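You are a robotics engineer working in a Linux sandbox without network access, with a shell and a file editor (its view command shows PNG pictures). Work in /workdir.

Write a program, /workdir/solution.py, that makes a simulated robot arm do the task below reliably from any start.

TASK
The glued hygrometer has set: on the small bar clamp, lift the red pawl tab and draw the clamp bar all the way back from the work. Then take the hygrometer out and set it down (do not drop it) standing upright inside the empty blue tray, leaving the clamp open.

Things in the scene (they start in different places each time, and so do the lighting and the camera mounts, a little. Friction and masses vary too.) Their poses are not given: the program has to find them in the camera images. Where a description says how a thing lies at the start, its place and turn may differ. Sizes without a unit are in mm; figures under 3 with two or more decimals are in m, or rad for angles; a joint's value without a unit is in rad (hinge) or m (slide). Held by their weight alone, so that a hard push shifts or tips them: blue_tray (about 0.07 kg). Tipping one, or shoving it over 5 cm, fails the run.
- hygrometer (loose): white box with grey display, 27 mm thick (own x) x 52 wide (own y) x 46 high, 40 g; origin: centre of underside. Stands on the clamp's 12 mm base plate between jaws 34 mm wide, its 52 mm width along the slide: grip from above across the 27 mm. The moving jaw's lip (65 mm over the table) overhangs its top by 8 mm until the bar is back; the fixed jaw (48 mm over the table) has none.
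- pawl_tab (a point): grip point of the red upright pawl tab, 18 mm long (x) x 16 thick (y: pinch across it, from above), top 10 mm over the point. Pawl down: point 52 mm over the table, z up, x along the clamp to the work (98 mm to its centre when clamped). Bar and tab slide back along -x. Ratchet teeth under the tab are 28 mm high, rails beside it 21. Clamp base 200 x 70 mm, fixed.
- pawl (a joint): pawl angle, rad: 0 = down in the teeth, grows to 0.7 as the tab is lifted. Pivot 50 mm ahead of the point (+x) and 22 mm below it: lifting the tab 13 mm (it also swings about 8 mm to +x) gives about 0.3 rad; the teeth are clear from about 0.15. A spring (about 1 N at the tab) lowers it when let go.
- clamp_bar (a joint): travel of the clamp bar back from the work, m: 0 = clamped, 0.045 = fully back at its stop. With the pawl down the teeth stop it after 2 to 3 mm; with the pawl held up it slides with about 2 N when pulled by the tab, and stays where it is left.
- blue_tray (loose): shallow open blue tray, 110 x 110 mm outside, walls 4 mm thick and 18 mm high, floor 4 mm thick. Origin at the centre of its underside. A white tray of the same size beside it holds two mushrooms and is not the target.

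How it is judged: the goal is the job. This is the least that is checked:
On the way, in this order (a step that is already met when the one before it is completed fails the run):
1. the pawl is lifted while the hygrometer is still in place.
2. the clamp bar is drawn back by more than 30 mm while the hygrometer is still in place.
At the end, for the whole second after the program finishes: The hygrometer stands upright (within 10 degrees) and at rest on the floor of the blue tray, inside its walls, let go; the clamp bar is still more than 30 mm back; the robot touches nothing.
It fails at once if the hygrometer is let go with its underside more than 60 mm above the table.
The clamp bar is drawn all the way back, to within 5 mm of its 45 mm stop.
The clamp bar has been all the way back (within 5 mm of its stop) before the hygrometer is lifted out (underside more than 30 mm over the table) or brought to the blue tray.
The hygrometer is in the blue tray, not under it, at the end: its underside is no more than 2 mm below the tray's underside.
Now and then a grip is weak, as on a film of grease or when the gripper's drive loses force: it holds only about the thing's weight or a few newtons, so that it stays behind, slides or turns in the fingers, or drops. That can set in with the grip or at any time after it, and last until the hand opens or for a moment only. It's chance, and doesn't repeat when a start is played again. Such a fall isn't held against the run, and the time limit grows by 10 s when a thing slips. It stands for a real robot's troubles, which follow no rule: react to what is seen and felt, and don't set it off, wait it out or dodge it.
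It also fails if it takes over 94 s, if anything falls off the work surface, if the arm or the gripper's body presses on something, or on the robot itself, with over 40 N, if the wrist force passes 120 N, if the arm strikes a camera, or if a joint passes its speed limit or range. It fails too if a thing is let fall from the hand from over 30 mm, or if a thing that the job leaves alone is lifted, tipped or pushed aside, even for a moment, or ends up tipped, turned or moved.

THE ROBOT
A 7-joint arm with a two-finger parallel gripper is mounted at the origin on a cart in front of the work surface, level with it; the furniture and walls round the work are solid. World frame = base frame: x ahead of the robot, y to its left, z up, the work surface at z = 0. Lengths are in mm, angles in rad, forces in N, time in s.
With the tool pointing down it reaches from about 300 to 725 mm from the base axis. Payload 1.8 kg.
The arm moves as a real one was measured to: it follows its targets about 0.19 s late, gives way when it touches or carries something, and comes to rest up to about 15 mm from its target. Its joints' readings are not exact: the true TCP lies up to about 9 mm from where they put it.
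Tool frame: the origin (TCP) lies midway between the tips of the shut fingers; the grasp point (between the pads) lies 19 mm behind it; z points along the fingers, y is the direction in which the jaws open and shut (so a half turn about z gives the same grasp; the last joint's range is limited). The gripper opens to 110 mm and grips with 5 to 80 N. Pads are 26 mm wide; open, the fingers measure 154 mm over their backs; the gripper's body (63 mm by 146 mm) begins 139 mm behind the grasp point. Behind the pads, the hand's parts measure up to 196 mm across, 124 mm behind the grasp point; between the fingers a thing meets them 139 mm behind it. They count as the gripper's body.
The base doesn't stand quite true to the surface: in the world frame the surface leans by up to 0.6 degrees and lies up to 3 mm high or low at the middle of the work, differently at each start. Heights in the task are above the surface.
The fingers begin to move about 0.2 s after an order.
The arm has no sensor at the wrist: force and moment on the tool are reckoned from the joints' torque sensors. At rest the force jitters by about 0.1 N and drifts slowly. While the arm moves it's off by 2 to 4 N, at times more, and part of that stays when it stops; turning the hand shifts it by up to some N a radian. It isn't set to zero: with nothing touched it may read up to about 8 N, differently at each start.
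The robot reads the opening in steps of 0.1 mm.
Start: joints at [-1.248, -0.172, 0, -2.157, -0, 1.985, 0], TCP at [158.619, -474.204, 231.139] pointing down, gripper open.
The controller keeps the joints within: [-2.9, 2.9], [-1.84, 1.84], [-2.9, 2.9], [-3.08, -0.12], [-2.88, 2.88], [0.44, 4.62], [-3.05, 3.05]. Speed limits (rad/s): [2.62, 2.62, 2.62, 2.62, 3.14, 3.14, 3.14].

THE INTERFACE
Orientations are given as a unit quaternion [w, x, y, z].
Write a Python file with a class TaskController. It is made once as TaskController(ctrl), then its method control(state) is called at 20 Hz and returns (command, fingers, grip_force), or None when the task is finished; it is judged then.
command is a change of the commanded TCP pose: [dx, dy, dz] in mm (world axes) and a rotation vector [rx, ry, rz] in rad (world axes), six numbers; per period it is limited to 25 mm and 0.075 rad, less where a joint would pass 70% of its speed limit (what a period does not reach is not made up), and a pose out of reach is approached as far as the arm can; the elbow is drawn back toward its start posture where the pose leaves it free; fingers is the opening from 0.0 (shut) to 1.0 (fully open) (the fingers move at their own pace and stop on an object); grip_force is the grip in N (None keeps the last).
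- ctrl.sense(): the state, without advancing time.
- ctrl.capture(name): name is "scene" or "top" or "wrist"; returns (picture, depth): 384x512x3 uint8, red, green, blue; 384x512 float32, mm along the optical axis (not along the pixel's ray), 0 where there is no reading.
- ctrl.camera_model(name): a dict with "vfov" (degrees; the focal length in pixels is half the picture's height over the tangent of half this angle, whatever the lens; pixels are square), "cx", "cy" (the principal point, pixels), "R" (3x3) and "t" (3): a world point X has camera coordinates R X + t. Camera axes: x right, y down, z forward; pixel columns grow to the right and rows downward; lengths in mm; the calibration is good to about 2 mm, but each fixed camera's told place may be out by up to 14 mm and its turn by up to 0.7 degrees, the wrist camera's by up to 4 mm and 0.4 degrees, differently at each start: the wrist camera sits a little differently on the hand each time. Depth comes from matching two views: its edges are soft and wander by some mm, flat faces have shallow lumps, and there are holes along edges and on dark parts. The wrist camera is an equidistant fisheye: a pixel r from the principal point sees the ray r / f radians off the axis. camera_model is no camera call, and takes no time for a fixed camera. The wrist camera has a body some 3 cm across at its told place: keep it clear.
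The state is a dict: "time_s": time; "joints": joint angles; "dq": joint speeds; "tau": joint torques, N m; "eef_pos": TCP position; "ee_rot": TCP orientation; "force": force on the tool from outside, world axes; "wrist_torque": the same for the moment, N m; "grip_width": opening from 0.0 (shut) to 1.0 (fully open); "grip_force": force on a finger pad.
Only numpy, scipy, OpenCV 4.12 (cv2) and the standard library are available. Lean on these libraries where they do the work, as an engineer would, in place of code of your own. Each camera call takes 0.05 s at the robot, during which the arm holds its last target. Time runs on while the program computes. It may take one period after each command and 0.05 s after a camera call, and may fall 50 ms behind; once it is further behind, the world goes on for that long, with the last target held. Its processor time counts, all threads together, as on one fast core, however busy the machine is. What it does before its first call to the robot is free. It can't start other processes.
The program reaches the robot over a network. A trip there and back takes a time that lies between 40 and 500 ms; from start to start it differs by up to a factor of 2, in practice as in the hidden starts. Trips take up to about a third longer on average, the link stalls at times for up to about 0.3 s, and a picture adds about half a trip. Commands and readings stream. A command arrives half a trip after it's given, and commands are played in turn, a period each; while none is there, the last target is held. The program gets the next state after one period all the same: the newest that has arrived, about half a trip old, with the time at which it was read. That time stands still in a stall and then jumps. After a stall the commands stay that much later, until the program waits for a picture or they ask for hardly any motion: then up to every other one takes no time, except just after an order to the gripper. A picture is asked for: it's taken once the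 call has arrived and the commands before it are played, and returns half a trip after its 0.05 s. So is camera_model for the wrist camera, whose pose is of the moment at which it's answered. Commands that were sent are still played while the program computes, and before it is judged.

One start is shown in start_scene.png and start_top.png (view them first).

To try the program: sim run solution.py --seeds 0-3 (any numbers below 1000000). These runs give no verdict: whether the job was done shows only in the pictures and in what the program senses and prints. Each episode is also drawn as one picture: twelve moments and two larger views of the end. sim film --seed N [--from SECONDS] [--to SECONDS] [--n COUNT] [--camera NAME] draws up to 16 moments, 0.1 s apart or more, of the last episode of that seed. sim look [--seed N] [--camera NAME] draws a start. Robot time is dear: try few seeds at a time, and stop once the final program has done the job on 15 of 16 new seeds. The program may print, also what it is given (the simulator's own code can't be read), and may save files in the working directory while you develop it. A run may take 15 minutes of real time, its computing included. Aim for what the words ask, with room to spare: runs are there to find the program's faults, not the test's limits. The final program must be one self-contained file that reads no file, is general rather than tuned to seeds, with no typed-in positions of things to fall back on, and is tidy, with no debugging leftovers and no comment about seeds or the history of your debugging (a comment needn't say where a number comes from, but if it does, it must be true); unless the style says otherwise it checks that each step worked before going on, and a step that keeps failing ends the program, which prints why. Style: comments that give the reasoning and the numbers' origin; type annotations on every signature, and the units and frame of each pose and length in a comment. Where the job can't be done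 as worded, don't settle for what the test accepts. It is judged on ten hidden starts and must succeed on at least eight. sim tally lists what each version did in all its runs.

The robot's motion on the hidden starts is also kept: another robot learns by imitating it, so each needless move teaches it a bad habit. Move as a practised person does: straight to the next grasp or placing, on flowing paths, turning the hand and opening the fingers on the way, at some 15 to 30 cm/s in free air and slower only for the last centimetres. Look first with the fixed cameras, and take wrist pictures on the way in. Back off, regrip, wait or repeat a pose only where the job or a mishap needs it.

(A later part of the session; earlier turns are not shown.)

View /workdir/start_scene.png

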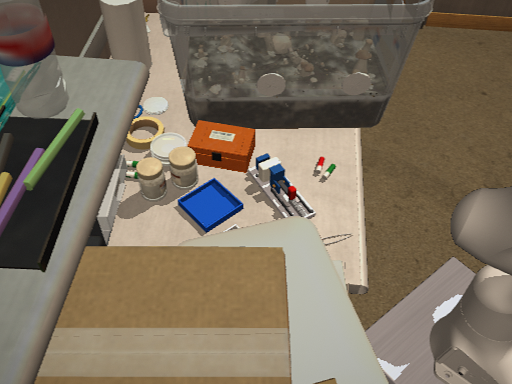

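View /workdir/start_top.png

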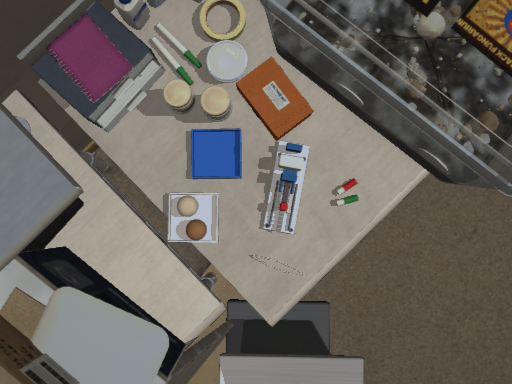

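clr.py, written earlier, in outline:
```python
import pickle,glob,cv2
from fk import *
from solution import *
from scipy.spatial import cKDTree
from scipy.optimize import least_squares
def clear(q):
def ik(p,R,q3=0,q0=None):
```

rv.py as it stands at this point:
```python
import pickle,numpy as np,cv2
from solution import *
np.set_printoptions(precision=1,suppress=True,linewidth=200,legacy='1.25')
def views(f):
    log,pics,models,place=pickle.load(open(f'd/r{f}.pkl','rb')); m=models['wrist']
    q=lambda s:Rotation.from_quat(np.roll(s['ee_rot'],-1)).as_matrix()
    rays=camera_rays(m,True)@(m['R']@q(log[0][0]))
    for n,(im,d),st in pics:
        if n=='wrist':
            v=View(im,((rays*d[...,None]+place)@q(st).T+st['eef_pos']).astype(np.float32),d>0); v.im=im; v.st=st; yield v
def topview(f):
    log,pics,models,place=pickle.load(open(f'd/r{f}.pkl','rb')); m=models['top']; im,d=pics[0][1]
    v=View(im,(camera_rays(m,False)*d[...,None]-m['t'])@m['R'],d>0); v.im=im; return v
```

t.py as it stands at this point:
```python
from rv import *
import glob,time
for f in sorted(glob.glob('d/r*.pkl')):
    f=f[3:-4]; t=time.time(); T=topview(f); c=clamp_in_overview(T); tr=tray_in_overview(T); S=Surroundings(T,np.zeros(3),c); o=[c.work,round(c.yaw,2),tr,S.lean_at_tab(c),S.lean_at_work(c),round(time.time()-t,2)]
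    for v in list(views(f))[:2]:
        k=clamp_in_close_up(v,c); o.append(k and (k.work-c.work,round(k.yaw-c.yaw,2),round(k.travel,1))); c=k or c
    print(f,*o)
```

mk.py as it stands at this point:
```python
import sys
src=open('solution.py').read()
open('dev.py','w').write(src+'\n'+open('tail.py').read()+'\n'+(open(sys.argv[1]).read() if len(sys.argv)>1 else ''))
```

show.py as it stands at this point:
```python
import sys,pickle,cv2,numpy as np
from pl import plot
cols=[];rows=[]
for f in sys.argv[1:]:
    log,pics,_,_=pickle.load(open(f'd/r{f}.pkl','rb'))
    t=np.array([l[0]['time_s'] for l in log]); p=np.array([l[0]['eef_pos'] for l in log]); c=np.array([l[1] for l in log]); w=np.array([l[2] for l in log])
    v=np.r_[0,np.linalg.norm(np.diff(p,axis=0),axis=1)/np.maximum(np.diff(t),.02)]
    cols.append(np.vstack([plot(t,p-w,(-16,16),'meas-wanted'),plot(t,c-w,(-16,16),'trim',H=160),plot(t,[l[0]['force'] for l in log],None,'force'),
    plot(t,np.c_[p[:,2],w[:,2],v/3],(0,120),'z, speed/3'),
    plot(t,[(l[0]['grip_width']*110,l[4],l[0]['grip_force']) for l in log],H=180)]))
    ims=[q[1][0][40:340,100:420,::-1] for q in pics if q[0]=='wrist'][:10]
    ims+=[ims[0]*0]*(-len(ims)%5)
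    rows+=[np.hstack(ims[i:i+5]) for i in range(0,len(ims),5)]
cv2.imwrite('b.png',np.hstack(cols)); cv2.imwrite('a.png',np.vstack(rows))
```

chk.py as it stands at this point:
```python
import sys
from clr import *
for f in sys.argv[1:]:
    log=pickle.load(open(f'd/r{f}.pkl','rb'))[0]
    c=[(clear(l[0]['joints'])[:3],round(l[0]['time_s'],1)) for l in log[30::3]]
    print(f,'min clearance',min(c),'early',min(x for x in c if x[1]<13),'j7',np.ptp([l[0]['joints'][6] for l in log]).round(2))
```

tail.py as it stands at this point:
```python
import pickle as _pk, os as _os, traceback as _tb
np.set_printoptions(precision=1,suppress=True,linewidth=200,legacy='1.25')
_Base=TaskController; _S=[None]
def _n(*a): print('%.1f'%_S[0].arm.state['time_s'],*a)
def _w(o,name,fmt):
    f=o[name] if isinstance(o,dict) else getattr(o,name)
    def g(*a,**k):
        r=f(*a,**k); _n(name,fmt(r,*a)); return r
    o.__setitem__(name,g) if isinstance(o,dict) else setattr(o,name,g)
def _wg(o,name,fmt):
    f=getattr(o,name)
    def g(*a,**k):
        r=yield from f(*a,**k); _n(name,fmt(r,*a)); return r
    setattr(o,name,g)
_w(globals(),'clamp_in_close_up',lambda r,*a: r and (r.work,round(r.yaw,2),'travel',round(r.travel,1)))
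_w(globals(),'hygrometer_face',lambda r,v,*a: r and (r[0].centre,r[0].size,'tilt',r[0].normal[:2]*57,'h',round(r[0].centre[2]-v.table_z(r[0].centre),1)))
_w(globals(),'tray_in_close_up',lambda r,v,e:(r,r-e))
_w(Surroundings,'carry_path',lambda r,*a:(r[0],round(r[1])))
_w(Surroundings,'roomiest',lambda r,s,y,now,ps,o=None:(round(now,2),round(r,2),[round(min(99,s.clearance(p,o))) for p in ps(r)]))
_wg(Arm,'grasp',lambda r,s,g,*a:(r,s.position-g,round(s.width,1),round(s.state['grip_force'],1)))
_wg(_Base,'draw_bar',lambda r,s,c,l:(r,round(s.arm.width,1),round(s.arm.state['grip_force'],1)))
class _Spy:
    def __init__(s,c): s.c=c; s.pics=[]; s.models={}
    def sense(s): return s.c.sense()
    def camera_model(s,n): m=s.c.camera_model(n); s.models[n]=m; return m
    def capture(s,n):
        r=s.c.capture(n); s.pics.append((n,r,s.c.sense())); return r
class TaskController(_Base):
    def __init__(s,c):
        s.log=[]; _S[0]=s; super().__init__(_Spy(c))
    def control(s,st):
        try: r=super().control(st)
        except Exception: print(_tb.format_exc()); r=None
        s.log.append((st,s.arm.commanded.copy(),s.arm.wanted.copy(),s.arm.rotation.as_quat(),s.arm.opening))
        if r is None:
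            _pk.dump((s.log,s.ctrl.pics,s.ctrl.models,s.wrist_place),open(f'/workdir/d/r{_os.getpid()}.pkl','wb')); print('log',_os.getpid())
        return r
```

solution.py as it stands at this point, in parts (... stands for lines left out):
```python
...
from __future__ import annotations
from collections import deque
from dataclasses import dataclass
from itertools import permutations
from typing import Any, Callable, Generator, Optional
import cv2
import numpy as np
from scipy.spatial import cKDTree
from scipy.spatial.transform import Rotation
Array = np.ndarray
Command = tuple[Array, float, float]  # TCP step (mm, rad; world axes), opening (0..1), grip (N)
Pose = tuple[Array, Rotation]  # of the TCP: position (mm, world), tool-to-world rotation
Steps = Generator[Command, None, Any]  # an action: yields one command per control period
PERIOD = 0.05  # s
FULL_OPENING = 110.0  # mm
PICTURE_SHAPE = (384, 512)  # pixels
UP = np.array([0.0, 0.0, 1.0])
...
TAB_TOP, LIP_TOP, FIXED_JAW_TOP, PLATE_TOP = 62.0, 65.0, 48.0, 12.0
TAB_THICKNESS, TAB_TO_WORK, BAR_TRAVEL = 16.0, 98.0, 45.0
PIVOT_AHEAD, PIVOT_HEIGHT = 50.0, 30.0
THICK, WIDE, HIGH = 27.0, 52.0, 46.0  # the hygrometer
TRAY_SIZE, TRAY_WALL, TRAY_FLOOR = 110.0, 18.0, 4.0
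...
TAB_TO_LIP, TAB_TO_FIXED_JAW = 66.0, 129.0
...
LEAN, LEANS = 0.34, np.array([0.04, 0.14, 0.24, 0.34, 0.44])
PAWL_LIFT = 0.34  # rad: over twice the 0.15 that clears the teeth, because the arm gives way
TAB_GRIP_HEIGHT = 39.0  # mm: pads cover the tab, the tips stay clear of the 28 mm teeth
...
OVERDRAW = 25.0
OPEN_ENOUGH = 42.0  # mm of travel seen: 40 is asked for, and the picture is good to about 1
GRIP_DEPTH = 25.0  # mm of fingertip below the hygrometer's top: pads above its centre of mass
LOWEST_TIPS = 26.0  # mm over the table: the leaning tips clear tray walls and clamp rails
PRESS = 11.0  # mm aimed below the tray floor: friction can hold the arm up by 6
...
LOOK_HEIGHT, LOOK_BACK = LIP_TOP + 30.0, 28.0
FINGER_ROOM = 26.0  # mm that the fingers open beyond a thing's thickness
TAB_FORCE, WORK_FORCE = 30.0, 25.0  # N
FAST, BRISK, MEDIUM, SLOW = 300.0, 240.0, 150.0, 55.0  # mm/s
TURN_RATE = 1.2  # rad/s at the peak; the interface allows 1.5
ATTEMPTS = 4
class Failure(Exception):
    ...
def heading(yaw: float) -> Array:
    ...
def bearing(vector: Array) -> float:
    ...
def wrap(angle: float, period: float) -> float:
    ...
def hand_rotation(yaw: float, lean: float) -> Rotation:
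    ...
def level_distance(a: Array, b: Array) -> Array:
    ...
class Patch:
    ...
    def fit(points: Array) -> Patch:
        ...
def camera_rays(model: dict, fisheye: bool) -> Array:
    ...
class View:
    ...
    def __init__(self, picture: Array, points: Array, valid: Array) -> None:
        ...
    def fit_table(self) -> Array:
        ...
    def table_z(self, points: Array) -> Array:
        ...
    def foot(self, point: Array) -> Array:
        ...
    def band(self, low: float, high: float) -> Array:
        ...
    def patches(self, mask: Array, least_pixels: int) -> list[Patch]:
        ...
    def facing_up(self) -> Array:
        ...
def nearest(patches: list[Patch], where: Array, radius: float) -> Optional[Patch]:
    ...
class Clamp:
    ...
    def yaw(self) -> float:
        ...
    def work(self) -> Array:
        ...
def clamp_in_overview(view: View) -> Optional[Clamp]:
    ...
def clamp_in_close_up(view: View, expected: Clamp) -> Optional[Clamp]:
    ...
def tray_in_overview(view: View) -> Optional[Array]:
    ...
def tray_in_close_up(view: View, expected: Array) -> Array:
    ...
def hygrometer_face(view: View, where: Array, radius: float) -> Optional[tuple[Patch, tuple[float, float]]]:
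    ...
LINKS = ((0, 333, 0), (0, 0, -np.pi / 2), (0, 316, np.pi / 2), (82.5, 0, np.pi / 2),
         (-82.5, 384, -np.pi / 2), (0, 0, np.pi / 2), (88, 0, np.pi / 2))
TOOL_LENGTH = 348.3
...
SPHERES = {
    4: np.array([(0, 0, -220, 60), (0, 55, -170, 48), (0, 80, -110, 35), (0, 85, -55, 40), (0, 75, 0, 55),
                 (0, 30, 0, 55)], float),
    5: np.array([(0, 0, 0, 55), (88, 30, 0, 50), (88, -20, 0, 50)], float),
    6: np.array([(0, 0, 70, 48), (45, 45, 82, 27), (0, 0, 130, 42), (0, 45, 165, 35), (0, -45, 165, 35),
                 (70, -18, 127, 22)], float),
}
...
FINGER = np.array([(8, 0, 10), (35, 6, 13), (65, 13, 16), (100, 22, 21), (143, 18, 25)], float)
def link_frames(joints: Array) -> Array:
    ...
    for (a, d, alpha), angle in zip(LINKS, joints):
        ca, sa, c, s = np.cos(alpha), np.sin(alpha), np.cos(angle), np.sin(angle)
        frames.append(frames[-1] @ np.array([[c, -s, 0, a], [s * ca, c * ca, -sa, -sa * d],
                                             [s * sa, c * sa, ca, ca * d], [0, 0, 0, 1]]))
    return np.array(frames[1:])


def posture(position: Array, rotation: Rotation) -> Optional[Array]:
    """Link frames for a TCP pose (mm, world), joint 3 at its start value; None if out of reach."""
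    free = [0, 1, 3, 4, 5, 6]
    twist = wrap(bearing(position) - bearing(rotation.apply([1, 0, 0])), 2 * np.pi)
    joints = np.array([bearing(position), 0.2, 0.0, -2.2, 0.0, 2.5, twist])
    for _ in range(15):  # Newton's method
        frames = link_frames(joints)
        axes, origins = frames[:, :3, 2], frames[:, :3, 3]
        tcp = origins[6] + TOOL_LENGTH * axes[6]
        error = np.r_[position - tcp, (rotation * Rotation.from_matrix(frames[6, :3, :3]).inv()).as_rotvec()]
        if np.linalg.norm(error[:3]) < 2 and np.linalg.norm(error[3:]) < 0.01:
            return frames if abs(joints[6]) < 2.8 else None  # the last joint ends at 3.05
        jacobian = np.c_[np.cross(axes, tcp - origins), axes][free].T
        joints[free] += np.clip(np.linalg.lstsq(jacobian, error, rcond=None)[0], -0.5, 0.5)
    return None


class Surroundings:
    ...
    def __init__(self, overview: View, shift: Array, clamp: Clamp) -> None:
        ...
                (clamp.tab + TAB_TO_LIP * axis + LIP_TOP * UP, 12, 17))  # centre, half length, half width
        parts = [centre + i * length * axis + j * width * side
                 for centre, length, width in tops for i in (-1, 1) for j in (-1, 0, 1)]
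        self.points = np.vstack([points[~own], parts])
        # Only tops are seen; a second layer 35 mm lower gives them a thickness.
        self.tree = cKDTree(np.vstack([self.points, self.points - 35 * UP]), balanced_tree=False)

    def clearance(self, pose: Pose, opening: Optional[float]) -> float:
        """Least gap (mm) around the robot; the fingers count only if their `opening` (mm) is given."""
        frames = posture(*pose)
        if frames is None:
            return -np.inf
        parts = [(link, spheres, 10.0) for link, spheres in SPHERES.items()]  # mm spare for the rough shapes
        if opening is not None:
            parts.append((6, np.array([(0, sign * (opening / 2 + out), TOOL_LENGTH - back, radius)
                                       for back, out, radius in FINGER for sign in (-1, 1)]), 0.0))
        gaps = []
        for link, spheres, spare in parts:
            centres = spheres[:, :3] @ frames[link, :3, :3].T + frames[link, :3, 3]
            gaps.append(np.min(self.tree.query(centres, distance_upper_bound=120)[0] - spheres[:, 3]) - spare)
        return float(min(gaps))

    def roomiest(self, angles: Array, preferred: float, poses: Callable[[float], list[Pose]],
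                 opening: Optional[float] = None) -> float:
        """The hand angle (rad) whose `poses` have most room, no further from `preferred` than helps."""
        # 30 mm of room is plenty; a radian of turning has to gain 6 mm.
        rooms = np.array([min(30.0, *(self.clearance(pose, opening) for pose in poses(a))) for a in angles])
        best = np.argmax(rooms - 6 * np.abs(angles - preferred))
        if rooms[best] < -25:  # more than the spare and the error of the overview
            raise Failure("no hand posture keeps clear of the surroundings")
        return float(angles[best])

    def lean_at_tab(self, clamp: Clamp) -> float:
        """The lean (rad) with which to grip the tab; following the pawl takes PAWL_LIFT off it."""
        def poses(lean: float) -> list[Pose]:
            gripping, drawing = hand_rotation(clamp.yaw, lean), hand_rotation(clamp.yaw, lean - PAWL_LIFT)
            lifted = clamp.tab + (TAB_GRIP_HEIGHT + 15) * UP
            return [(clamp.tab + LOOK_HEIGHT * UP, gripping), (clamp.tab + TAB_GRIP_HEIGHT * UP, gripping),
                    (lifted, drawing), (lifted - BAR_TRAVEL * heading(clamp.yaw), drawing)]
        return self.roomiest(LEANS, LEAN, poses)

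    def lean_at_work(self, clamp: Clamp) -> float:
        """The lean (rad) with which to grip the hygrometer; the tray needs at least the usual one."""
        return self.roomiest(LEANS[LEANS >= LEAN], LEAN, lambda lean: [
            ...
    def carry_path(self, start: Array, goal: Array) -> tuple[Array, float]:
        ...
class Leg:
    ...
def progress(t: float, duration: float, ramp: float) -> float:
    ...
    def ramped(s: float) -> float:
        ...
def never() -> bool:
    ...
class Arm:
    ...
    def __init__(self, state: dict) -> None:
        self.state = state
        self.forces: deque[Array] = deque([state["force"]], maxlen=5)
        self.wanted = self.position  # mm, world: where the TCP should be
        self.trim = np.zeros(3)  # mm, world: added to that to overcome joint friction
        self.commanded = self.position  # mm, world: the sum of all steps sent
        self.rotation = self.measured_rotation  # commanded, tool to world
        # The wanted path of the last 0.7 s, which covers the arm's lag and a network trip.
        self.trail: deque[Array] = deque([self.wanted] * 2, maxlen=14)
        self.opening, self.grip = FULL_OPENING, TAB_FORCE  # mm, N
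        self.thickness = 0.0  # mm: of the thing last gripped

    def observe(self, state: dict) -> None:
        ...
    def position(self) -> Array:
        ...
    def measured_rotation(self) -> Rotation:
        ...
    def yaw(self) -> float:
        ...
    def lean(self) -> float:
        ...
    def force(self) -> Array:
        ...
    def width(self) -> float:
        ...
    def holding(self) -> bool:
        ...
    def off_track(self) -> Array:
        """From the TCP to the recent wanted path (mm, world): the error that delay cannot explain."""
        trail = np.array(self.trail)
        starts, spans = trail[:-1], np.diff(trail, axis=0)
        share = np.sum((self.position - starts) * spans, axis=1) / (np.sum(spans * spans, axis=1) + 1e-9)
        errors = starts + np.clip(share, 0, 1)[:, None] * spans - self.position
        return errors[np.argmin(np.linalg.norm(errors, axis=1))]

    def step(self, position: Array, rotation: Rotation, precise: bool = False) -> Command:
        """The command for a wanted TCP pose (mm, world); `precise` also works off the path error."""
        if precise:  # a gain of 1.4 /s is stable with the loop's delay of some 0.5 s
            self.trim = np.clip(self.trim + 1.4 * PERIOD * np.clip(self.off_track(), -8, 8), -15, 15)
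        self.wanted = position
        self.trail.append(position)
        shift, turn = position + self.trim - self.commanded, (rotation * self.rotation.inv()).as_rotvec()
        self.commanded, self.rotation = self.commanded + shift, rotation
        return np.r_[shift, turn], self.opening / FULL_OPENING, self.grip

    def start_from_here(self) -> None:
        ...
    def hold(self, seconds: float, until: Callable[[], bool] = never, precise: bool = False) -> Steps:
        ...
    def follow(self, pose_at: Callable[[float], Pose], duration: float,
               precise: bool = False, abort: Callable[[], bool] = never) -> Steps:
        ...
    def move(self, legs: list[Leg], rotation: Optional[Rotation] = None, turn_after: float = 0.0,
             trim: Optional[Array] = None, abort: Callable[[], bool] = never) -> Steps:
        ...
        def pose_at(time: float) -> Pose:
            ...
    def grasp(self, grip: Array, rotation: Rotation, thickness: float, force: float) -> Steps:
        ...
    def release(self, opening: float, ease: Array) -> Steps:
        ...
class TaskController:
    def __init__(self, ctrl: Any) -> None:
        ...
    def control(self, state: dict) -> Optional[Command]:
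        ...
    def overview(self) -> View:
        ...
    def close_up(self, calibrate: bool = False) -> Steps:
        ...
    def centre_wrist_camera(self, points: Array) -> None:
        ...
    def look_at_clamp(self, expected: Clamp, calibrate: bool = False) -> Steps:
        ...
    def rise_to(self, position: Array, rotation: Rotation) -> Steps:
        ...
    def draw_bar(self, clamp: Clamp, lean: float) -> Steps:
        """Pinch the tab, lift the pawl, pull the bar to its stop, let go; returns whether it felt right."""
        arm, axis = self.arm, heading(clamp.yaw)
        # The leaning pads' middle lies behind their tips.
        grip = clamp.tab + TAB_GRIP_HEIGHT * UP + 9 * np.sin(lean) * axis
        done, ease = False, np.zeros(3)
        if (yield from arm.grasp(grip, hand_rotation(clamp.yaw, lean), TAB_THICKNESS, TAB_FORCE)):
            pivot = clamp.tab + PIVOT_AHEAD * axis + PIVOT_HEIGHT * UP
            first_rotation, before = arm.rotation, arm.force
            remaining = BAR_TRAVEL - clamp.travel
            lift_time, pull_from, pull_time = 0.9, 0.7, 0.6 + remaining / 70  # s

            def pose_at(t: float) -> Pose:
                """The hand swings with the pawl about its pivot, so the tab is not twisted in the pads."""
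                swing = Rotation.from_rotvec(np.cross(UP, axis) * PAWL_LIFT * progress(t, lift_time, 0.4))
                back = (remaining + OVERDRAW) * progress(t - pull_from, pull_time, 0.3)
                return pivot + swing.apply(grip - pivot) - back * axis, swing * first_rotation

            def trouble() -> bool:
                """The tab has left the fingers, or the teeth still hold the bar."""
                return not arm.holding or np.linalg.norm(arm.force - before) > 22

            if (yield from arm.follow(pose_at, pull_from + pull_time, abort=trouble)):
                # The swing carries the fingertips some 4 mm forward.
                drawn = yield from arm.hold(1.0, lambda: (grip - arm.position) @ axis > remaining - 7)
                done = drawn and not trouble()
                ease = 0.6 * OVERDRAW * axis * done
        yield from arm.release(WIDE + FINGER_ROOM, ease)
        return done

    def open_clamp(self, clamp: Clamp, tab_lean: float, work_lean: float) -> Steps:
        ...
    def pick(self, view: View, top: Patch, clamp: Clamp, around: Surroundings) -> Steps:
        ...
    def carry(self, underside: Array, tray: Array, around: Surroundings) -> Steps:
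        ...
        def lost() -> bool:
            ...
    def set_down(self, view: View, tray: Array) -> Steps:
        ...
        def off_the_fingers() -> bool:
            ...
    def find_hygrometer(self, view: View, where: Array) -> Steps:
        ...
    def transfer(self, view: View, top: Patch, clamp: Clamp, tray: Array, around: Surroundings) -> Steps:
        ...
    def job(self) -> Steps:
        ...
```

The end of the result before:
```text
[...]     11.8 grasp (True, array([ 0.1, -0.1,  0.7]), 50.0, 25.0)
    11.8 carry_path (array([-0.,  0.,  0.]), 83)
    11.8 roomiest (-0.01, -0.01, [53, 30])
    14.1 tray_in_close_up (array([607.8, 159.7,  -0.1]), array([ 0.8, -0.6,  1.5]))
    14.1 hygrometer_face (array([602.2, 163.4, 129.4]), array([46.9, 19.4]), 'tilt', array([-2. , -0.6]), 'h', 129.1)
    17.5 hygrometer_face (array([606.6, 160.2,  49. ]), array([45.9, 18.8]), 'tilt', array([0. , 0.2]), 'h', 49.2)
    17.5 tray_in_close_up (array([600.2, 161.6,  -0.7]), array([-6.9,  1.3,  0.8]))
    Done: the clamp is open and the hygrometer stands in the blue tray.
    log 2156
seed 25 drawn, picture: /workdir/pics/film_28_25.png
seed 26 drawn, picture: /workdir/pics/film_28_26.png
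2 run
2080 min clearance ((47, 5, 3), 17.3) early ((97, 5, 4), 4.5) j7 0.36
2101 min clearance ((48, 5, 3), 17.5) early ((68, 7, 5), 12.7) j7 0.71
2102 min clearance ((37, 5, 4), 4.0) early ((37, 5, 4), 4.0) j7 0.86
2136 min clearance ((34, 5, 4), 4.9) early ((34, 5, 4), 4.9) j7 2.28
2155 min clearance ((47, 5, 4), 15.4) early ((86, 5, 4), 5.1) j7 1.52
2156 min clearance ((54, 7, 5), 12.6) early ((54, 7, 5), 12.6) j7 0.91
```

```bash
cd /workdir; cat > t.py <<'E'
from clr import *
from rv import topview
for f,t in ((2102,4.0),(2136,4.9),(1851,5.0)):
    log=pickle.load(open(f'd/r{f}.pkl','rb'))[0]
    s=min(log,key=lambda l:abs(l[0]['time_s']-t))[0]; print(clear(s['joints']),frames(s['joints'])[4][:3,3],s['joints'])
print(OB[(OB[:,1]<240)&(OB[:,1]>0)&(OB[:,0]<400)])
T=topview(2102); P=T.points[T.band(200,500)]; P=P[(P[:,0]<400)&(P[:,1]>120)]; print(P[np.argsort(P[:,1])[:400:40]])
E
python3 t.py | head -60
```

```bash
cd /workdir; cat > inj.py <<'E'
_Dev=TaskController
class TaskController(_Dev):
    """dev only: lets go for a moment, at a set time after the n-th closing"""
    PLAN=PLAN_
    def __init__(s,c):
        super().__init__(c); s.n=0; s.k=0; s.was=1
    def control(s,st):
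        r=super().control(st)
        if r is None: return r
        if r[1]==0 and s.was>0: s.n+=1; s.k=0
        s.was=r[1]; s.k+=1
        for n,t0,t1 in s.PLAN:
            if s.n==n and t0<=s.k*.05<t1 and r[1]==0:
                if s.k*.05-t0<.05: _n('INJECT')
                return r[0],(s.arm.thickness+3)/110,r[2]
        return r
E
run(){ sed "s/PLAN_/$2/" inj.py > inj1.py; python3 mk.py inj1.py; sim run dev.py --seeds $1 | grep -v -e roomiest -e carry_path; }
run 17 "[(1,1.9,2.3),(3,0.7,1.5)]"; run 18 "[(2,1.9,2.2)]"; run 21 "[(2,1.6,1.9)]"
```

```text
(37, 5, 4, (252, 228, 348)) [273.2  83.3 414.2] [-0.4 -0.4  0.7 -2.8  0.2  2.7  0.4]
(34, 5, 4, (252, 228, 348)) [238.7  66.9 375.1] [-0.5 -0.5  0.8 -2.9  0.4  2.9  0.2]
(34, 5, 4, (240, 228, 348)) [233.2  76.8 406.8] [-0.5 -0.6  0.8 -2.9  0.4  2.6  0.6]
[[252. 228. 348.]
 [240. 228. 348.]
 [252. 228. 336.]
 [240. 228. 336.]
 [228. 228. 348.]]
[[176.9 236.1 281. ]
 [178.9 237.9 268.1]
 [161.3 238.9 210.1]
 [234.8 240.3 311.5]
 [235.  241.3 337.3]
 [244.7 242.6 318.9]
 [183.7 243.8 288. ]
 [247.8 245.1 335.2]
 [185.7 245.8 274.8]
 [199.6 246.4 305. ]]
```

```text
seed 17: ran (19.44 s, 0.1 s of it while the program computed)
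  peaks (forces smoothed over 0.04 s; joint_speed as a share of its limit): {'wrist_N': 11.56, 'joint_speed': 0.37}
  printed:
    3.5 clamp_in_close_up (array([609. , -61.4,   8.6]), -0.46, 'travel', 0.6)
    5.7 grasp (True, array([ 0.6,  0.2, -2.1]), 13.9, 30.0)
    6.9 INJECT
    8.1 draw_bar (True, 13.8, 30.0)
    9.9 clamp_in_close_up (array([608.9, -63.7,   9.1]), -0.45, 'travel', 45.5)
    9.9 hygrometer_face (array([606.6, -63.1,  65.8]), array([46. , 18.8]), 'tilt', array([-0.7,  0.3]), 'h', 57.4)
    9.9 tray_in_close_up (array([606.5, 242.7,   6.1]), array([ 0. ,  0. , -6.5]))
    12.0 grasp (True, array([1. , 0.6, 0.8]), 49.9, 25.0)
    14.8 tray_in_close_up (array([607.7, 243.3,  11.7]), array([1.2, 0.6, 5.6]))
    14.8 hygrometer_face (array([600.3, 241.6, 134.7]), array([45.7, 19.3]), 'tilt', array([-2.5, -1. ]), 'h', 123.1)
    18.0 hygrometer_face (array([605.3, 241.4,  59.8]), array([44.9, 19. ]), 'tilt', array([-1.2,  0. ]), 'h', 49.2)
    18.0 tray_in_close_up (array([602.3, 241.5,  10.4]), array([-4.2, -1.2,  4.3]))
    Done: the clamp is open and the hygrometer stands in the blue tray.
    log 2243
seed 17 drawn, picture: /workdir/pics/film_29_17.png
1 run
seed 18: ran (37.99 s, 0.06 s of it while the program computed)
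  peaks (forces smoothed over 0.04 s; joint_speed as a share of its limit): {'wrist_N': 14.26, 'joint_speed': 0.35}
  printed:
    4.5 clamp_in_close_up (array([581. ,   7.4,   9.9]), -0.26, 'travel', -0.2)
    7.2 grasp (True, array([ 3. ,  1. , -2.1]), 13.9, 30.0)
    10.4 draw_bar (False, 13.9, 30.0)
    12.1 clamp_in_close_up (array([576.8,   5.4,  12.2]), -0.25, 'travel', 44.5)
    12.1 hygrometer_face (array([573.7,   7.2,  68. ]), array([43.4, 20.5]), 'tilt', array([-2.3,  1. ]), 'h', 57.1)
    12.1 tray_in_close_up (array([602. , 212.2,   8.7]), array([ 0.,  0., -2.]))
    17.9 grasp (True, array([-5. , -1.1,  2.8]), 49.5, 25.0)
    18.9 INJECT
    20.4 tray_in_close_up (array([602. , 212.2,  11.3]), array([0. , 0. , 2.6]))
    The hygrometer slipped out of the fingers.
    22.0 hygrometer_face (array([578. , 127.5,  67.8]), array([41.8, 17. ]), 'tilt', array([-24.2, -24.4]), 'h', 56.0)
    22.0 tray_in_close_up (array([599.6, 209.9,  11.8]), array([-2.3, -2.3,  3.2]))
    26.1 grasp (True, array([8.1, 3. , 2. ]), 47.6, 22.1)
    The hygrometer slipped out of the fingers.
    28.2 hygrometer_face (array([609.4, 123.5,  56.6]), array([45. , 19.2]), 'tilt', array([-0.5, -0.2]), 'h', 45.2)
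    28.2 tray_in_close_up (array([604.7, 224.7,  11.2]), array([ 5.1, 14.9, -0.7]))
    30.8 grasp (True, array([4.9, 3.1, 0.1]), 49.7, 25.0)
    32.9 tray_in_close_up (array([606.2, 219.8,  11.2]), array([ 1.5, -5. ,  0. ]))
    32.9 hygrometer_face (array([603. , 220.5, 114.7]), array([45.9, 19.5]), 'tilt', array([-2. ,  0.3]), 'h', 103.7)
    36.5 hygrometer_face (array([603. , 215.8,  58.7]), array([44.2, 19.7]), 'tilt', array([-1.2,  0.2]), 'h', 49.0)
    36.5 tray_in_close_up (array([600.5, 220.3,   9.3]), array([-4.3, -4.4, -1.8]))
    Done: the clamp is open and the hygrometer stands in the blue tray.
    log 2265
seed 18 drawn, picture: /workdir/pics/film_30_18.png
1 run
seed 21: ran (27.5 s, 0.11 s of it while the program computed)
  peaks (forces smoothed over 0.04 s; joint_speed as a share of its limit): {'wrist_N': 9.84, 'joint_speed': 0.57}
  printed:
    4.1 clamp_in_close_up (array([599.6,  -4. ,   6.5]), -0.24, 'travel', -0.2)
    6.4 grasp (True, array([ 1.9,  0.5, -0.8]), 13.8, 30.0)
    9.1 draw_bar (True, 13.8, 30.0)
    11.0 clamp_in_close_up (array([600.1,  -5.4,   6.8]), -0.25, 'travel', 45.8)
    11.0 hygrometer_face (array([598.2,  -3. ,  63.9]), array([44.7, 19.2]), 'tilt', array([-0.2,  1.2]), 'h', 57.6)
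    11.0 tray_in_close_up (array([470.8, 200.3,   8.2]), array([0., 0., 0.]))
    13.2 grasp (True, array([0.3, 0.8, 0.6]), 49.9, 25.0)
    14.0 INJECT
    The hygrometer slipped out of the fingers.
    17.1 hygrometer_face (array([628.9, 105.5,  52.9]), array([46.2, 18.9]), 'tilt', array([-0., -0.]), 'h', 45.2)
    17.1 tray_in_close_up (array([470.8, 200.3,   4.9]), array([ 0. ,  0. , -3.3]))
    20.3 grasp (True, array([ 4.6, -1.9, -1.4]), 25.2, 24.9)
    22.6 tray_in_close_up (array([469.5, 195.9,   5.1]), array([-1.3, -4.4,  0.1]))
    22.6 hygrometer_face (array([477.2, 188.9,  97.1]), array([46. , 20.2]), 'tilt', array([-1.8,  0.5]), 'h', 89.3)
    26.0 hygrometer_face (array([465.9, 192.9,  53.2]), array([45.9, 17.6]), 'tilt', array([-0.2,  0.9]), 'h', 47.7)
    26.0 tray_in_close_up (array([467.9, 196.5,   3.5]), array([-2.9, -3.8, -1.5]))
    Done: the clamp is open and the hygrometer stands in the blue tray.
    log 2289
seed 21 drawn, picture: /workdir/pics/film_31_21.png
1 run
```

```bash
cd /workdir; python3 show.py 2265 2289; python3 chk.py 2265 2289
```

View /workdir/a.png

View /workdir/b.png

```text
2265 min clearance ((44, 5, 3), 35.4) early ((44, 5, 4), 4.6) j7 1.27
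2289 min clearance ((55, 5, 4), 24.0) early ((60, 5, 4), 4.2) j7 2.15
```

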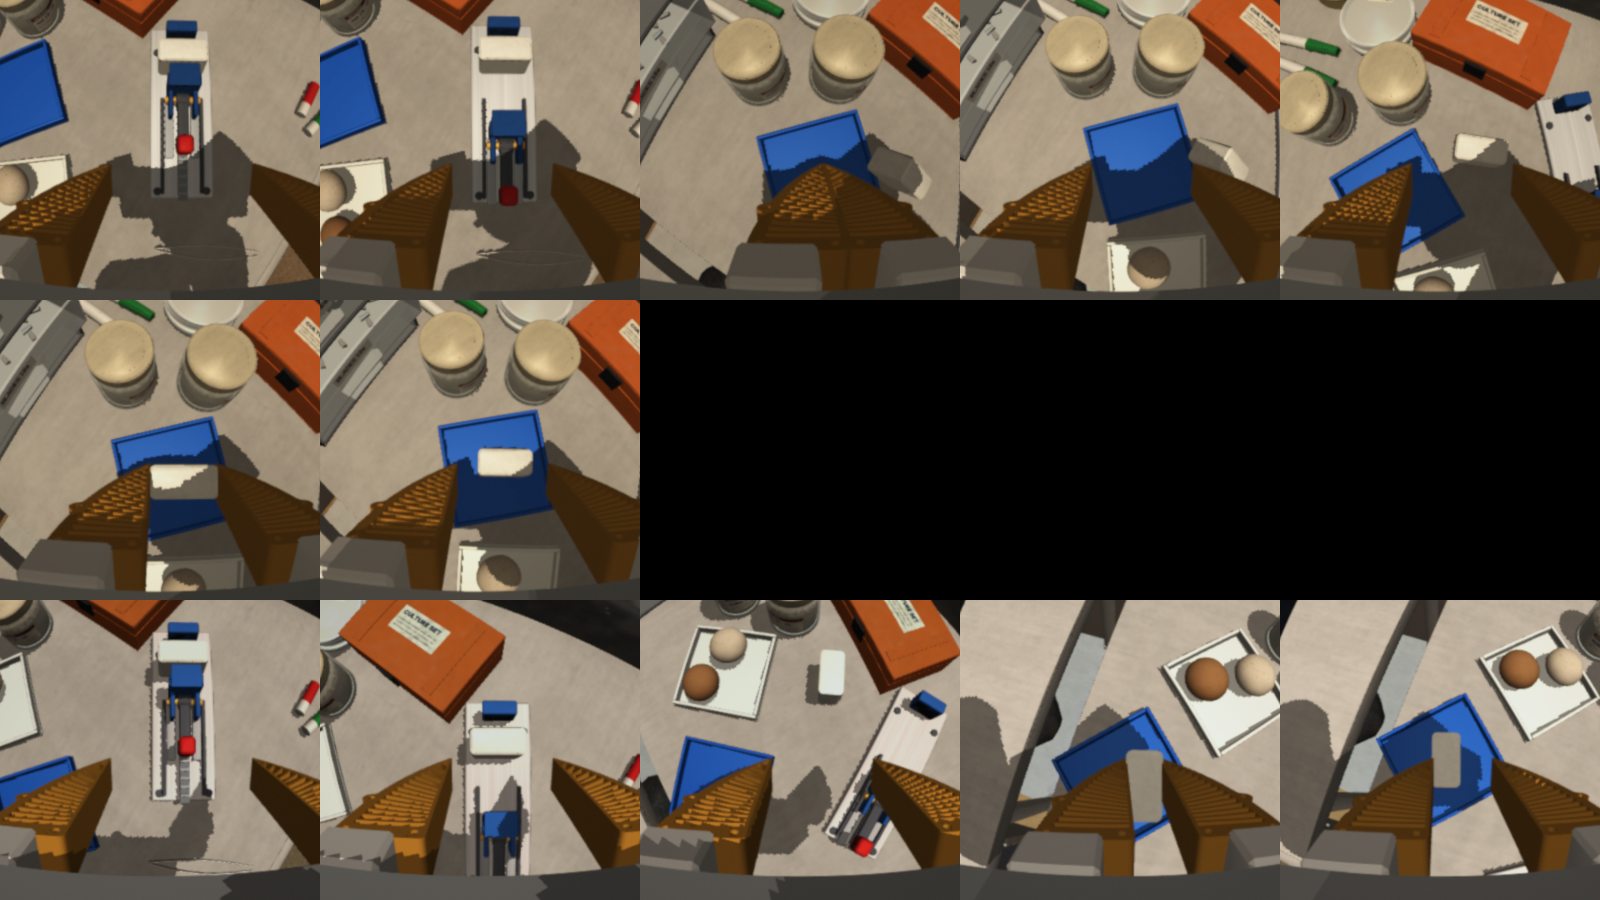

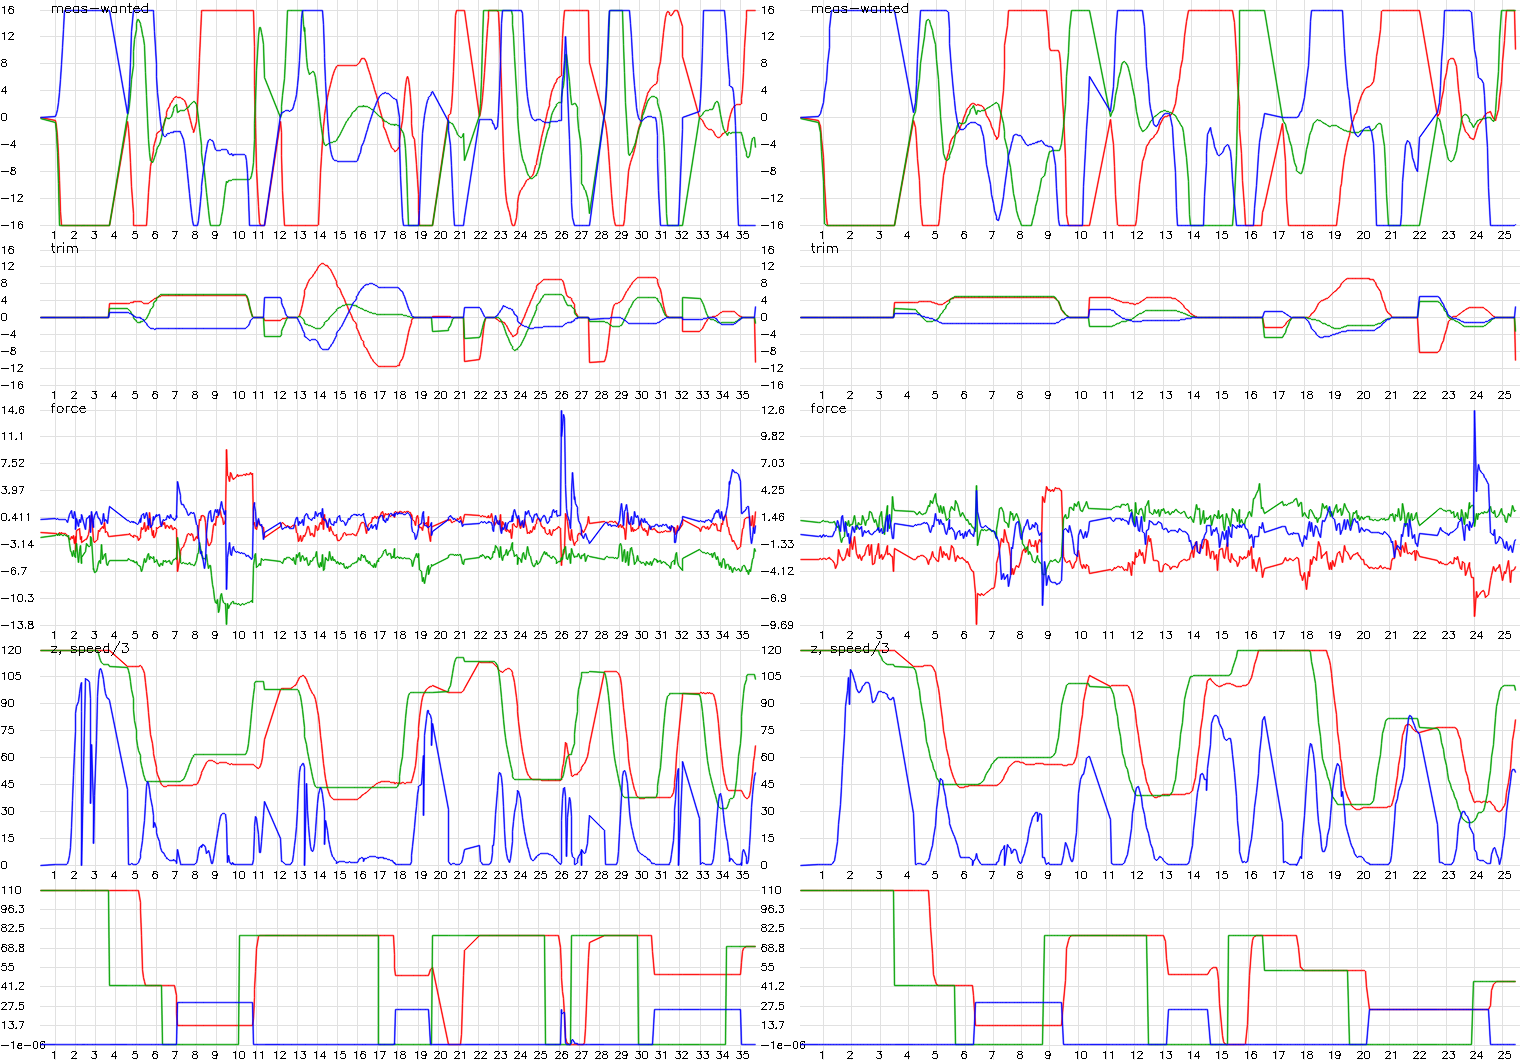

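```bash
cd /workdir; cat > t.py <<'E'
from clr import *
for f in sorted(glob.glob('d/r2*.pkl'))+['d/r1851.pkl','d/r1714.pkl','d/r1715.pkl']:
    log,pics,_,_=pickle.load(open(f,'rb'))
    g=[l[0] for a,l in zip(log,log[1:]) if (a[4]==0)!=(l[4]==0)]
    print(f,'pics',np.array([p[2]['joints'][2] for p in pics[1:5]]),'grip/release',np.array([s['joints'][2] for s in g[:4]]),g[0]['eef_pos'],g[0]['joints'][[1,3]])
def c(p,yaw,lean,q3):
    q=ik(p,hand_rotation(yaw,lean),q3); return clear(q)[0] if q is not None else -99
for work,yaw in (((530,0),-.7),((540,60),-.7),((530,60),-.45),((540,0),-.3),((570,70),-.3),((520,60),0)):
    w=np.r_[work,0];a=heading(yaw);tab=w-98*a
    print(work,yaw,[(l,[min(c(tab-28*a+112*UP,yaw,l,q),c(tab+39*UP,yaw,l,q)) for q in (0,.5,1.0)]) for l in (.34,.24,.14,.04)])
E
python3 t.py
```

```text
d/r2080.pkl pics [0.4  0.12 0.21 0.09] grip/release [0.41 0.24 0.09 0.12] [455.37 -28.86  37.59] [-0.16 -2.88]
d/r2101.pkl pics [0.22 0.02 0.17 0.08] grip/release [0.13 0.03 0.03 0.11] [498.71 -26.89  54.6 ] [-0.09 -2.72]
d/r2102.pkl pics [0.7  0.13 0.15 0.03] grip/release [0.74 0.29 0.04 0.07] [498.23  40.93  40.18] [-0.06 -2.71]
d/r2136.pkl pics [ 0.62  0.29 -0.3  -0.17] grip/release [ 0.87  0.47  0.2  -0.26] [443.21  26.36  40.69] [-0.27 -2.89]
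d/r2155.pkl pics [ 0.26  0.05 -0.02 -0.05] grip/release [ 0.27  0.18  0.05 -0.02] [456.61  18.03  52.63] [-0.21 -2.85]
d/r2156.pkl pics [ 0.33  0.06  0.13 -0.01] grip/release [0.29 0.1  0.05 0.02] [503.3  -43.83  45.37] [-0.06 -2.73]
d/r2243.pkl pics [0.65 0.12 0.16 0.01] grip/release [0.65 0.29 0.03 0.05] [518.96 -20.85  47.42] [-0.02 -2.62]
d/r2265.pkl pics [0.65 0.2  0.1  0.08] grip/release [ 0.72  0.21 -0.01  0.09] [487.33  29.74  44.35] [-0.12 -2.76]
d/r2289.pkl pics [0.6  0.11 0.03 0.08] grip/release [ 0.6   0.23  0.05 -0.04] [502.46  17.24  45.99] [-0.07 -2.71]
d/r1851.pkl pics [0.79 0.3  0.24 0.04] grip/release [1.06 0.47 0.24 0.11] [440.4  -17.2   43.93] [-0.34 -2.84]
d/r1714.pkl pics [ 0.72  0.27  0.02 -0.03] grip/release [0.88 0.43 0.18 0.02] [447.41   0.94  45.44] [-0.29 -2.87]
d/r1715.pkl pics [0.15 0.02 0.18 0.02] grip/release [0.11 0.01 0.04 0.13] [509.32 -88.22  50.75] [-0.04 -2.65]
(530, 0) -0.7 [(0.34, [45, 24, -4]), (0.24, [50, 39, 29]), (0.14, [59, 56, 50]), (0.04, [85, 84, 83])]
(540, 60) -0.7 [(0.34, [8, 3, -9]), (0.24, [11, 10, 8]), (0.14, [29, 29, 29]), (0.04, [55, 56, 58])]
(530, 60) -0.45 [(0.34, [42, 17, -12]), (0.24, [31, 18, -5]), (0.14, [30, 24, 16]), (0.04, [52, 51, 49])]
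(540, 0) -0.3 [(0.34, [85, 49, 30]), (0.24, [82, 64, 44]), (0.14, [84, 77, 70]), (0.04, [104, 102, 100])]
(570, 70) -0.3 [(0.34, [45, 21, -1]), (0.24, [40, 35, 27]), (0.14, [51, 50, 49]), (0.04, [78, 79, 80])]
(520, 60) 0 [(0.34, [88, 34, 7]), (0.24, [64, 38, 21]), (0.14, [61, 48, 41]), (0.04, [72, 68, 64])]
```

```bash
cd /workdir; python3 - <<'E'
s=open('solution.py').read()
def rep(a,b):
    global s
    assert s.count(a)==1,a
    s=s.replace(a,b)
def between(a,b,new):
    global s
    i=s.index(a); j=s.index(b,i); s=s[:i]+new+s[j:]
rep('''rotation: Rotation) -> Optional[Array]:
    """Link frames for a TCP pose (mm, world), joint 3 at its start value; None if out of reach."""''','''rotation: Rotation, swivel: float) -> Optional[Array]:
    """Link frames for a TCP pose (mm, world) with joint 3 at `swivel` (rad); None if out of reach."""''')
rep("np.array([bearing(position), 0.2, 0.0, -2.2,","np.array([bearing(position) - swivel, 0.2, swivel, -2.2,")
rep("            return frames if abs(joints[6]) < 2.8 else None  # the last joint ends at 3.05\n",
    "            return frames if joints[3] > -2.95 and abs(joints[6]) < 2.8 else None  # they end at -3.08 and 3.05\n")
rep("def clearance(self, pose: Pose, opening","def clearance(self, pose: Pose, swivel: float, opening")
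rep("posture(*pose)","posture(*pose, swivel)")
between("    def roomiest(","    def lean_at_tab",'''    def roomiest(self, angles: Array, preferred: float, poses: Callable[[float], list[Pose]],
                 opening: Optional[float] = None, swivel: float = 0.3) -> float:
        """The hand angle (rad) nearest to `preferred` whose `poses` have plenty of room, else the roomiest.

        The elbow is not ours to command: joint 3 is taken to be anywhere from 0 to `swivel` (rad).
        """
        rooms = {}
        for angle in sorted(angles, key=lambda a: abs(a - preferred)):
            rooms[angle] = min(self.clearance(pose, s, opening) for pose in poses(angle) for s in (0.0, swivel))
            if rooms[angle] > 28:  # mm
                return float(angle)
        best = max(rooms, key=lambda a: rooms[a] - 6 * abs(a - preferred))  # a radian has to gain 6 mm
        if rooms[best] < -25:  # more than the spare and the error of the overview
            raise Failure("no hand posture keeps clear of the surroundings")
        return float(best)

''')
rep("        return self.roomiest(LEANS, LEAN, poses)\n","        return self.roomiest(LEANS, LEAN, poses, swivel=0.9)  # the long swing in leaves the elbow turned\n")
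rep('''        # The wanted path of the last 0.7 s, which covers the arm's lag and a network trip.
        self.trail: deque[Array] = deque([self.wanted] * 2, maxlen=14)''','''        # The wanted path of the last 1.1 s, which covers the arm's lag, a network trip and a stall.
        self.trail: deque[Array] = deque([self.wanted] * 2, maxlen=22)''')
rep('''"""From the TCP to the recent wanted path (mm, world): the error that delay cannot explain."""''','''"""From the TCP to the recent wanted path (mm, world): the error that delay cannot explain.

        Level part only: going down, the arm ends within about 2 mm of its target by itself.
        """''')
rep("return errors[np.argmin(np.linalg.norm(errors, axis=1))]","return errors[np.argmin(np.linalg.norm(errors, axis=1))] * [1, 1, 0]")
rep("""        if precise:  # a gain of 1.4 /s is stable with the loop's delay of some 0.5 s
            self.trim = np.clip(self.trim + 1.4 * PERIOD * np.clip(self.off_track(), -8, 8), -15, 15)""",
"""        if precise:  # a gain of 1 /s is stable with the loop's delay of up to 0.8 s
            self.trim = np.clip(self.trim + 1.0 * PERIOD * np.clip(self.off_track(), -6, 6), -15, 15)""")
rep("first_rotation, before = arm.rotation, arm.force","first_rotation, first_position, before = arm.rotation, arm.position, arm.force")
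rep("""                # The swing carries the fingertips some 4 mm forward.
                drawn = yield from arm.hold(1.0, lambda: (grip - arm.position) @ axis > remaining - 7)""",
"""                # The swing carries the fingertips some 5 mm forward; the next picture has the last word.
                drawn = yield from arm.hold(1.0, lambda: (first_position - arm.position) @ axis > remaining - 11)""")
open('solution.py','w').write(s)
t=open('tail.py').read()
t=t.replace("s.clearance(p,o)","s.clearance(p,.3,o)"); open('tail.py','w').write(t)
E
cat > t.py <<'E'
from rv import *
import glob,time
for f in sorted(glob.glob('d/r2*.pkl'))+['d/r1851.pkl','d/r1714.pkl','d/r1715.pkl']:
    f=f[3:-4]; T=topview(f);t=time.time(); c=clamp_in_overview(T); tr=tray_in_overview(T); S=Surroundings(T,np.zeros(3),c)
    print(f,c.work,round(c.yaw,2),S.lean_at_tab(c),S.lean_at_work(c),round(time.time()-t,2),round(S.roomiest(c.yaw+np.arange(-3,10)*.25,c.yaw,lambda a:[(tr+h*UP,hand_rotation(a,.34)) for h in (25,95)],70),2),tr)
for work,yaw in (((530,0),-.7),((540,60),-.7),((530,60),-.45),((500,0),0),((610,-85),.3),((600,-90),-.7)):
    w=np.r_[work,0];a=heading(yaw);c=Clamp(w+31*a,w-98*a,0); print(work,yaw,S.lean_at_tab(c),S.lean_at_work(c))
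E
python3 t.py
run(){ sed "s/PLAN_/$2/" inj.py > inj1.py; python3 mk.py inj1.py; sim run dev.py --seeds $1 | grep -v -e carry_path -e tray_in; }
run 18 "[(1,1.0,1.6),(3,0.7,1.6)]"; run 11 "[(1,1.65,2.6),(3,1.3,1.6)]"
```

```text
2080 [550.4 -35.1  -5.8] -0.08 0.34 0.34 0.03 0.42 [601.4 281.2  -1. ]
2101 [592.9   7.3   7.8] 0.22 0.34 0.34 0.03 0.47 [599.1 294.8   7.7]
2102 [593.   20.8  -9.4] -0.29 0.34 0.34 0.03 0.21 [600.3 258.2  -5.9]
2136 [532.7 -19.2  12.7] -0.29 0.24 0.34 0.04 1.21 [447.5 178.4  11.6]
2155 [542.3  37.3 -16.3] 0.25 0.34 0.34 0.03 1.25 [441.9 212.1 -13.8]
2156 [586.6 -36.   -5. ] -0.02 0.34 0.34 0.03 -0.02 [588.4 168.4  -2.7]
2243 [589.3 -51.5  -2.5] -0.43 0.34 0.34 0.03 0.07 [586.  252.1   2.7]
2265 [588.4  17.2 -16.7] -0.25 0.34 0.34 0.03 -0.25 [606.8 222.2 -14.4]
2289 [604.8   6.6  10.9] -0.24 0.34 0.34 0.03 1.01 [475.8 210.8  13. ]
1851 [498.4 -84.2  -6.5] -0.71 0.34 0.34 0.03 0.04 [590.7 233.4  -6.1]
1714 [543.  -41.6  12.9] -0.48 0.34 0.34 0.03 1.27 [466.  216.2  17.4]
1715 [605.4 -78.3   0.3] 0.2 0.34 0.34 0.03 1.2 [454.7 199.4  -0.2]
(530, 0) -0.7 0.14 0.34
(540, 60) -0.7 0.04 0.34
(530, 60) -0.45 0.04 0.34
(500, 0) 0 0.14 0.34
(610, -85) 0.3 0.44 0.44
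(600, -90) -0.7 0.34 0.34
seed 18: ran (35.19 s)
  peaks (forces smoothed over 0.04 s; joint_speed as a share of its limit): {'wrist_N': 9.26, 'joint_speed': 0.36}
  printed:
    0.2 roomiest (0.34, 0.34, [99, 99, 99, 99])
    0.2 roomiest (0.34, 0.34, [99, 99])
    4.5 clamp_in_close_up (array([580.9,   7.8,   9.9]), -0.26, 'travel', -0.5)
    7.0 grasp (True, array([2.3, 1.2, 0.5]), 13.8, 30.0)
    7.1 INJECT
    9.0 draw_bar (False, 0.4, 2.1)
    10.6 clamp_in_close_up (array([574.2,   5.5,  14.2]), -0.25, 'travel', 3.1)
    The bar is only 3 mm back.
    13.0 grasp (True, array([2.9, 5.6, 1.2]), 13.6, 30.0)
    15.5 draw_bar (True, 13.6, 30.0)
    17.6 clamp_in_close_up (array([583.3,   7.5,  12. ]), -0.24, 'travel', 45.4)
    17.6 hygrometer_face (array([580.8,   8.5,  68.2]), array([43.6, 19.5]), 'tilt', array([-1.3,  0.6]), 'h', 57.1)
    17.6 roomiest (0.34, 0.34, [99, 99])
    19.7 INJECT
    19.9 grasp (True, array([-0.5, -2.2,  1.1]), 49.8, 25.0)
    19.9 roomiest (-0.24, -0.24, [33, 50])
    The hygrometer slipped out of the fingers.
    23.7 hygrometer_face (array([579.9,  10.1,  69.6]), array([44.8, 19.8]), 'tilt', array([-1.5, -0. ]), 'h', 57.1)
    23.7 roomiest (0.34, 0.34, [99, 99])
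    27.6 grasp (True, array([1.1, 0.6, 1.2]), 49.8, 25.0)
    27.6 roomiest (-0.29, -0.04, [58, 55])
    30.1 hygrometer_face (array([604.1, 215.1, 117.1]), array([45.7, 19.2]), 'tilt', array([-2.4, -1.1]), 'h', 106.1)
    33.7 hygrometer_face (array([595.1, 206.5,  57.7]), array([44.1, 18.9]), 'tilt', array([-0.7,  0.4]), 'h', 49.0)
    Done: the clamp is open and the hygrometer stands in the blue tray.
    log 2391
seed 18 drawn, picture: /workdir/pics/film_32_18.png
1 run
seed 11: ran (37.6 s, 0.05 s of it while the program computed)
  peaks (forces smoothed over 0.04 s; joint_speed as a share of its limit): {'wrist_N': 12.77, 'joint_speed': 0.44}
  printed:
    0.2 roomiest (0.34, 0.34, [99, 99, 99, 99])
    0.2 roomiest (0.34, 0.34, [99, 99])
    4.1 clamp_in_close_up (array([517.2, -79.4,  -0.8]), -0.7, 'travel', -0.2)
    6.8 grasp (True, array([ 2.4, -0.7,  0.1]), 13.9, 30.0)
    7.6 INJECT
    9.3 draw_bar (True, 1.8, 0.0)
    11.3 clamp_in_close_up (array([519.3, -81.4,   1.3]), -0.7, 'travel', 3.4)
    The bar is only 3 mm back.
    14.9 grasp (True, array([0.8, 2.3, 1.8]), 13.9, 30.0)
    17.4 draw_bar (True, 13.8, 30.0)
    19.4 clamp_in_close_up (array([520.5, -81.1,  -1.1]), -0.7, 'travel', 46.3)
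    19.4 hygrometer_face (array([519.8, -77.3,  55.4]), array([42.8, 19.4]), 'tilt', array([-0.6,  1.1]), 'h', 57.5)
    19.4 roomiest (0.34, 0.34, [99, 99])
    22.2 grasp (True, array([ 0.8, -0.9,  1.5]), 50.3, 25.0)
    22.2 roomiest (-0.72, 0.03, [55, 49])
    22.6 INJECT
    The hygrometer slipped out of the fingers.
    26.1 hygrometer_face (array([517.4, -68.1,  58.9]), array([46.4, 19.5]), 'tilt', array([-1.8,  1.1]), 'h', 57.4)
    26.1 roomiest (0.34, 0.34, [99, 99])
    29.6 grasp (True, array([ 0.3, -1.5,  1.3]), 50.0, 25.0)
    29.6 roomiest (-0.62, -0.12, [35, 46])
    32.5 hygrometer_face (array([604.8, 238.2, 116.1]), array([46.7, 18.1]), 'tilt', array([-2.7, -0.5]), 'h', 117.1)
    36.1 hygrometer_face (array([609.1, 231.6,  48.4]), array([43.9, 19.5]), 'tilt', array([-1.1,  0.9]), 'h', 49.4)
    Done: the clamp is open and the hygrometer stands in the blue tray.
    log 2413
seed 11 drawn, picture: /workdir/pics/film_33_11.png
1 run
```

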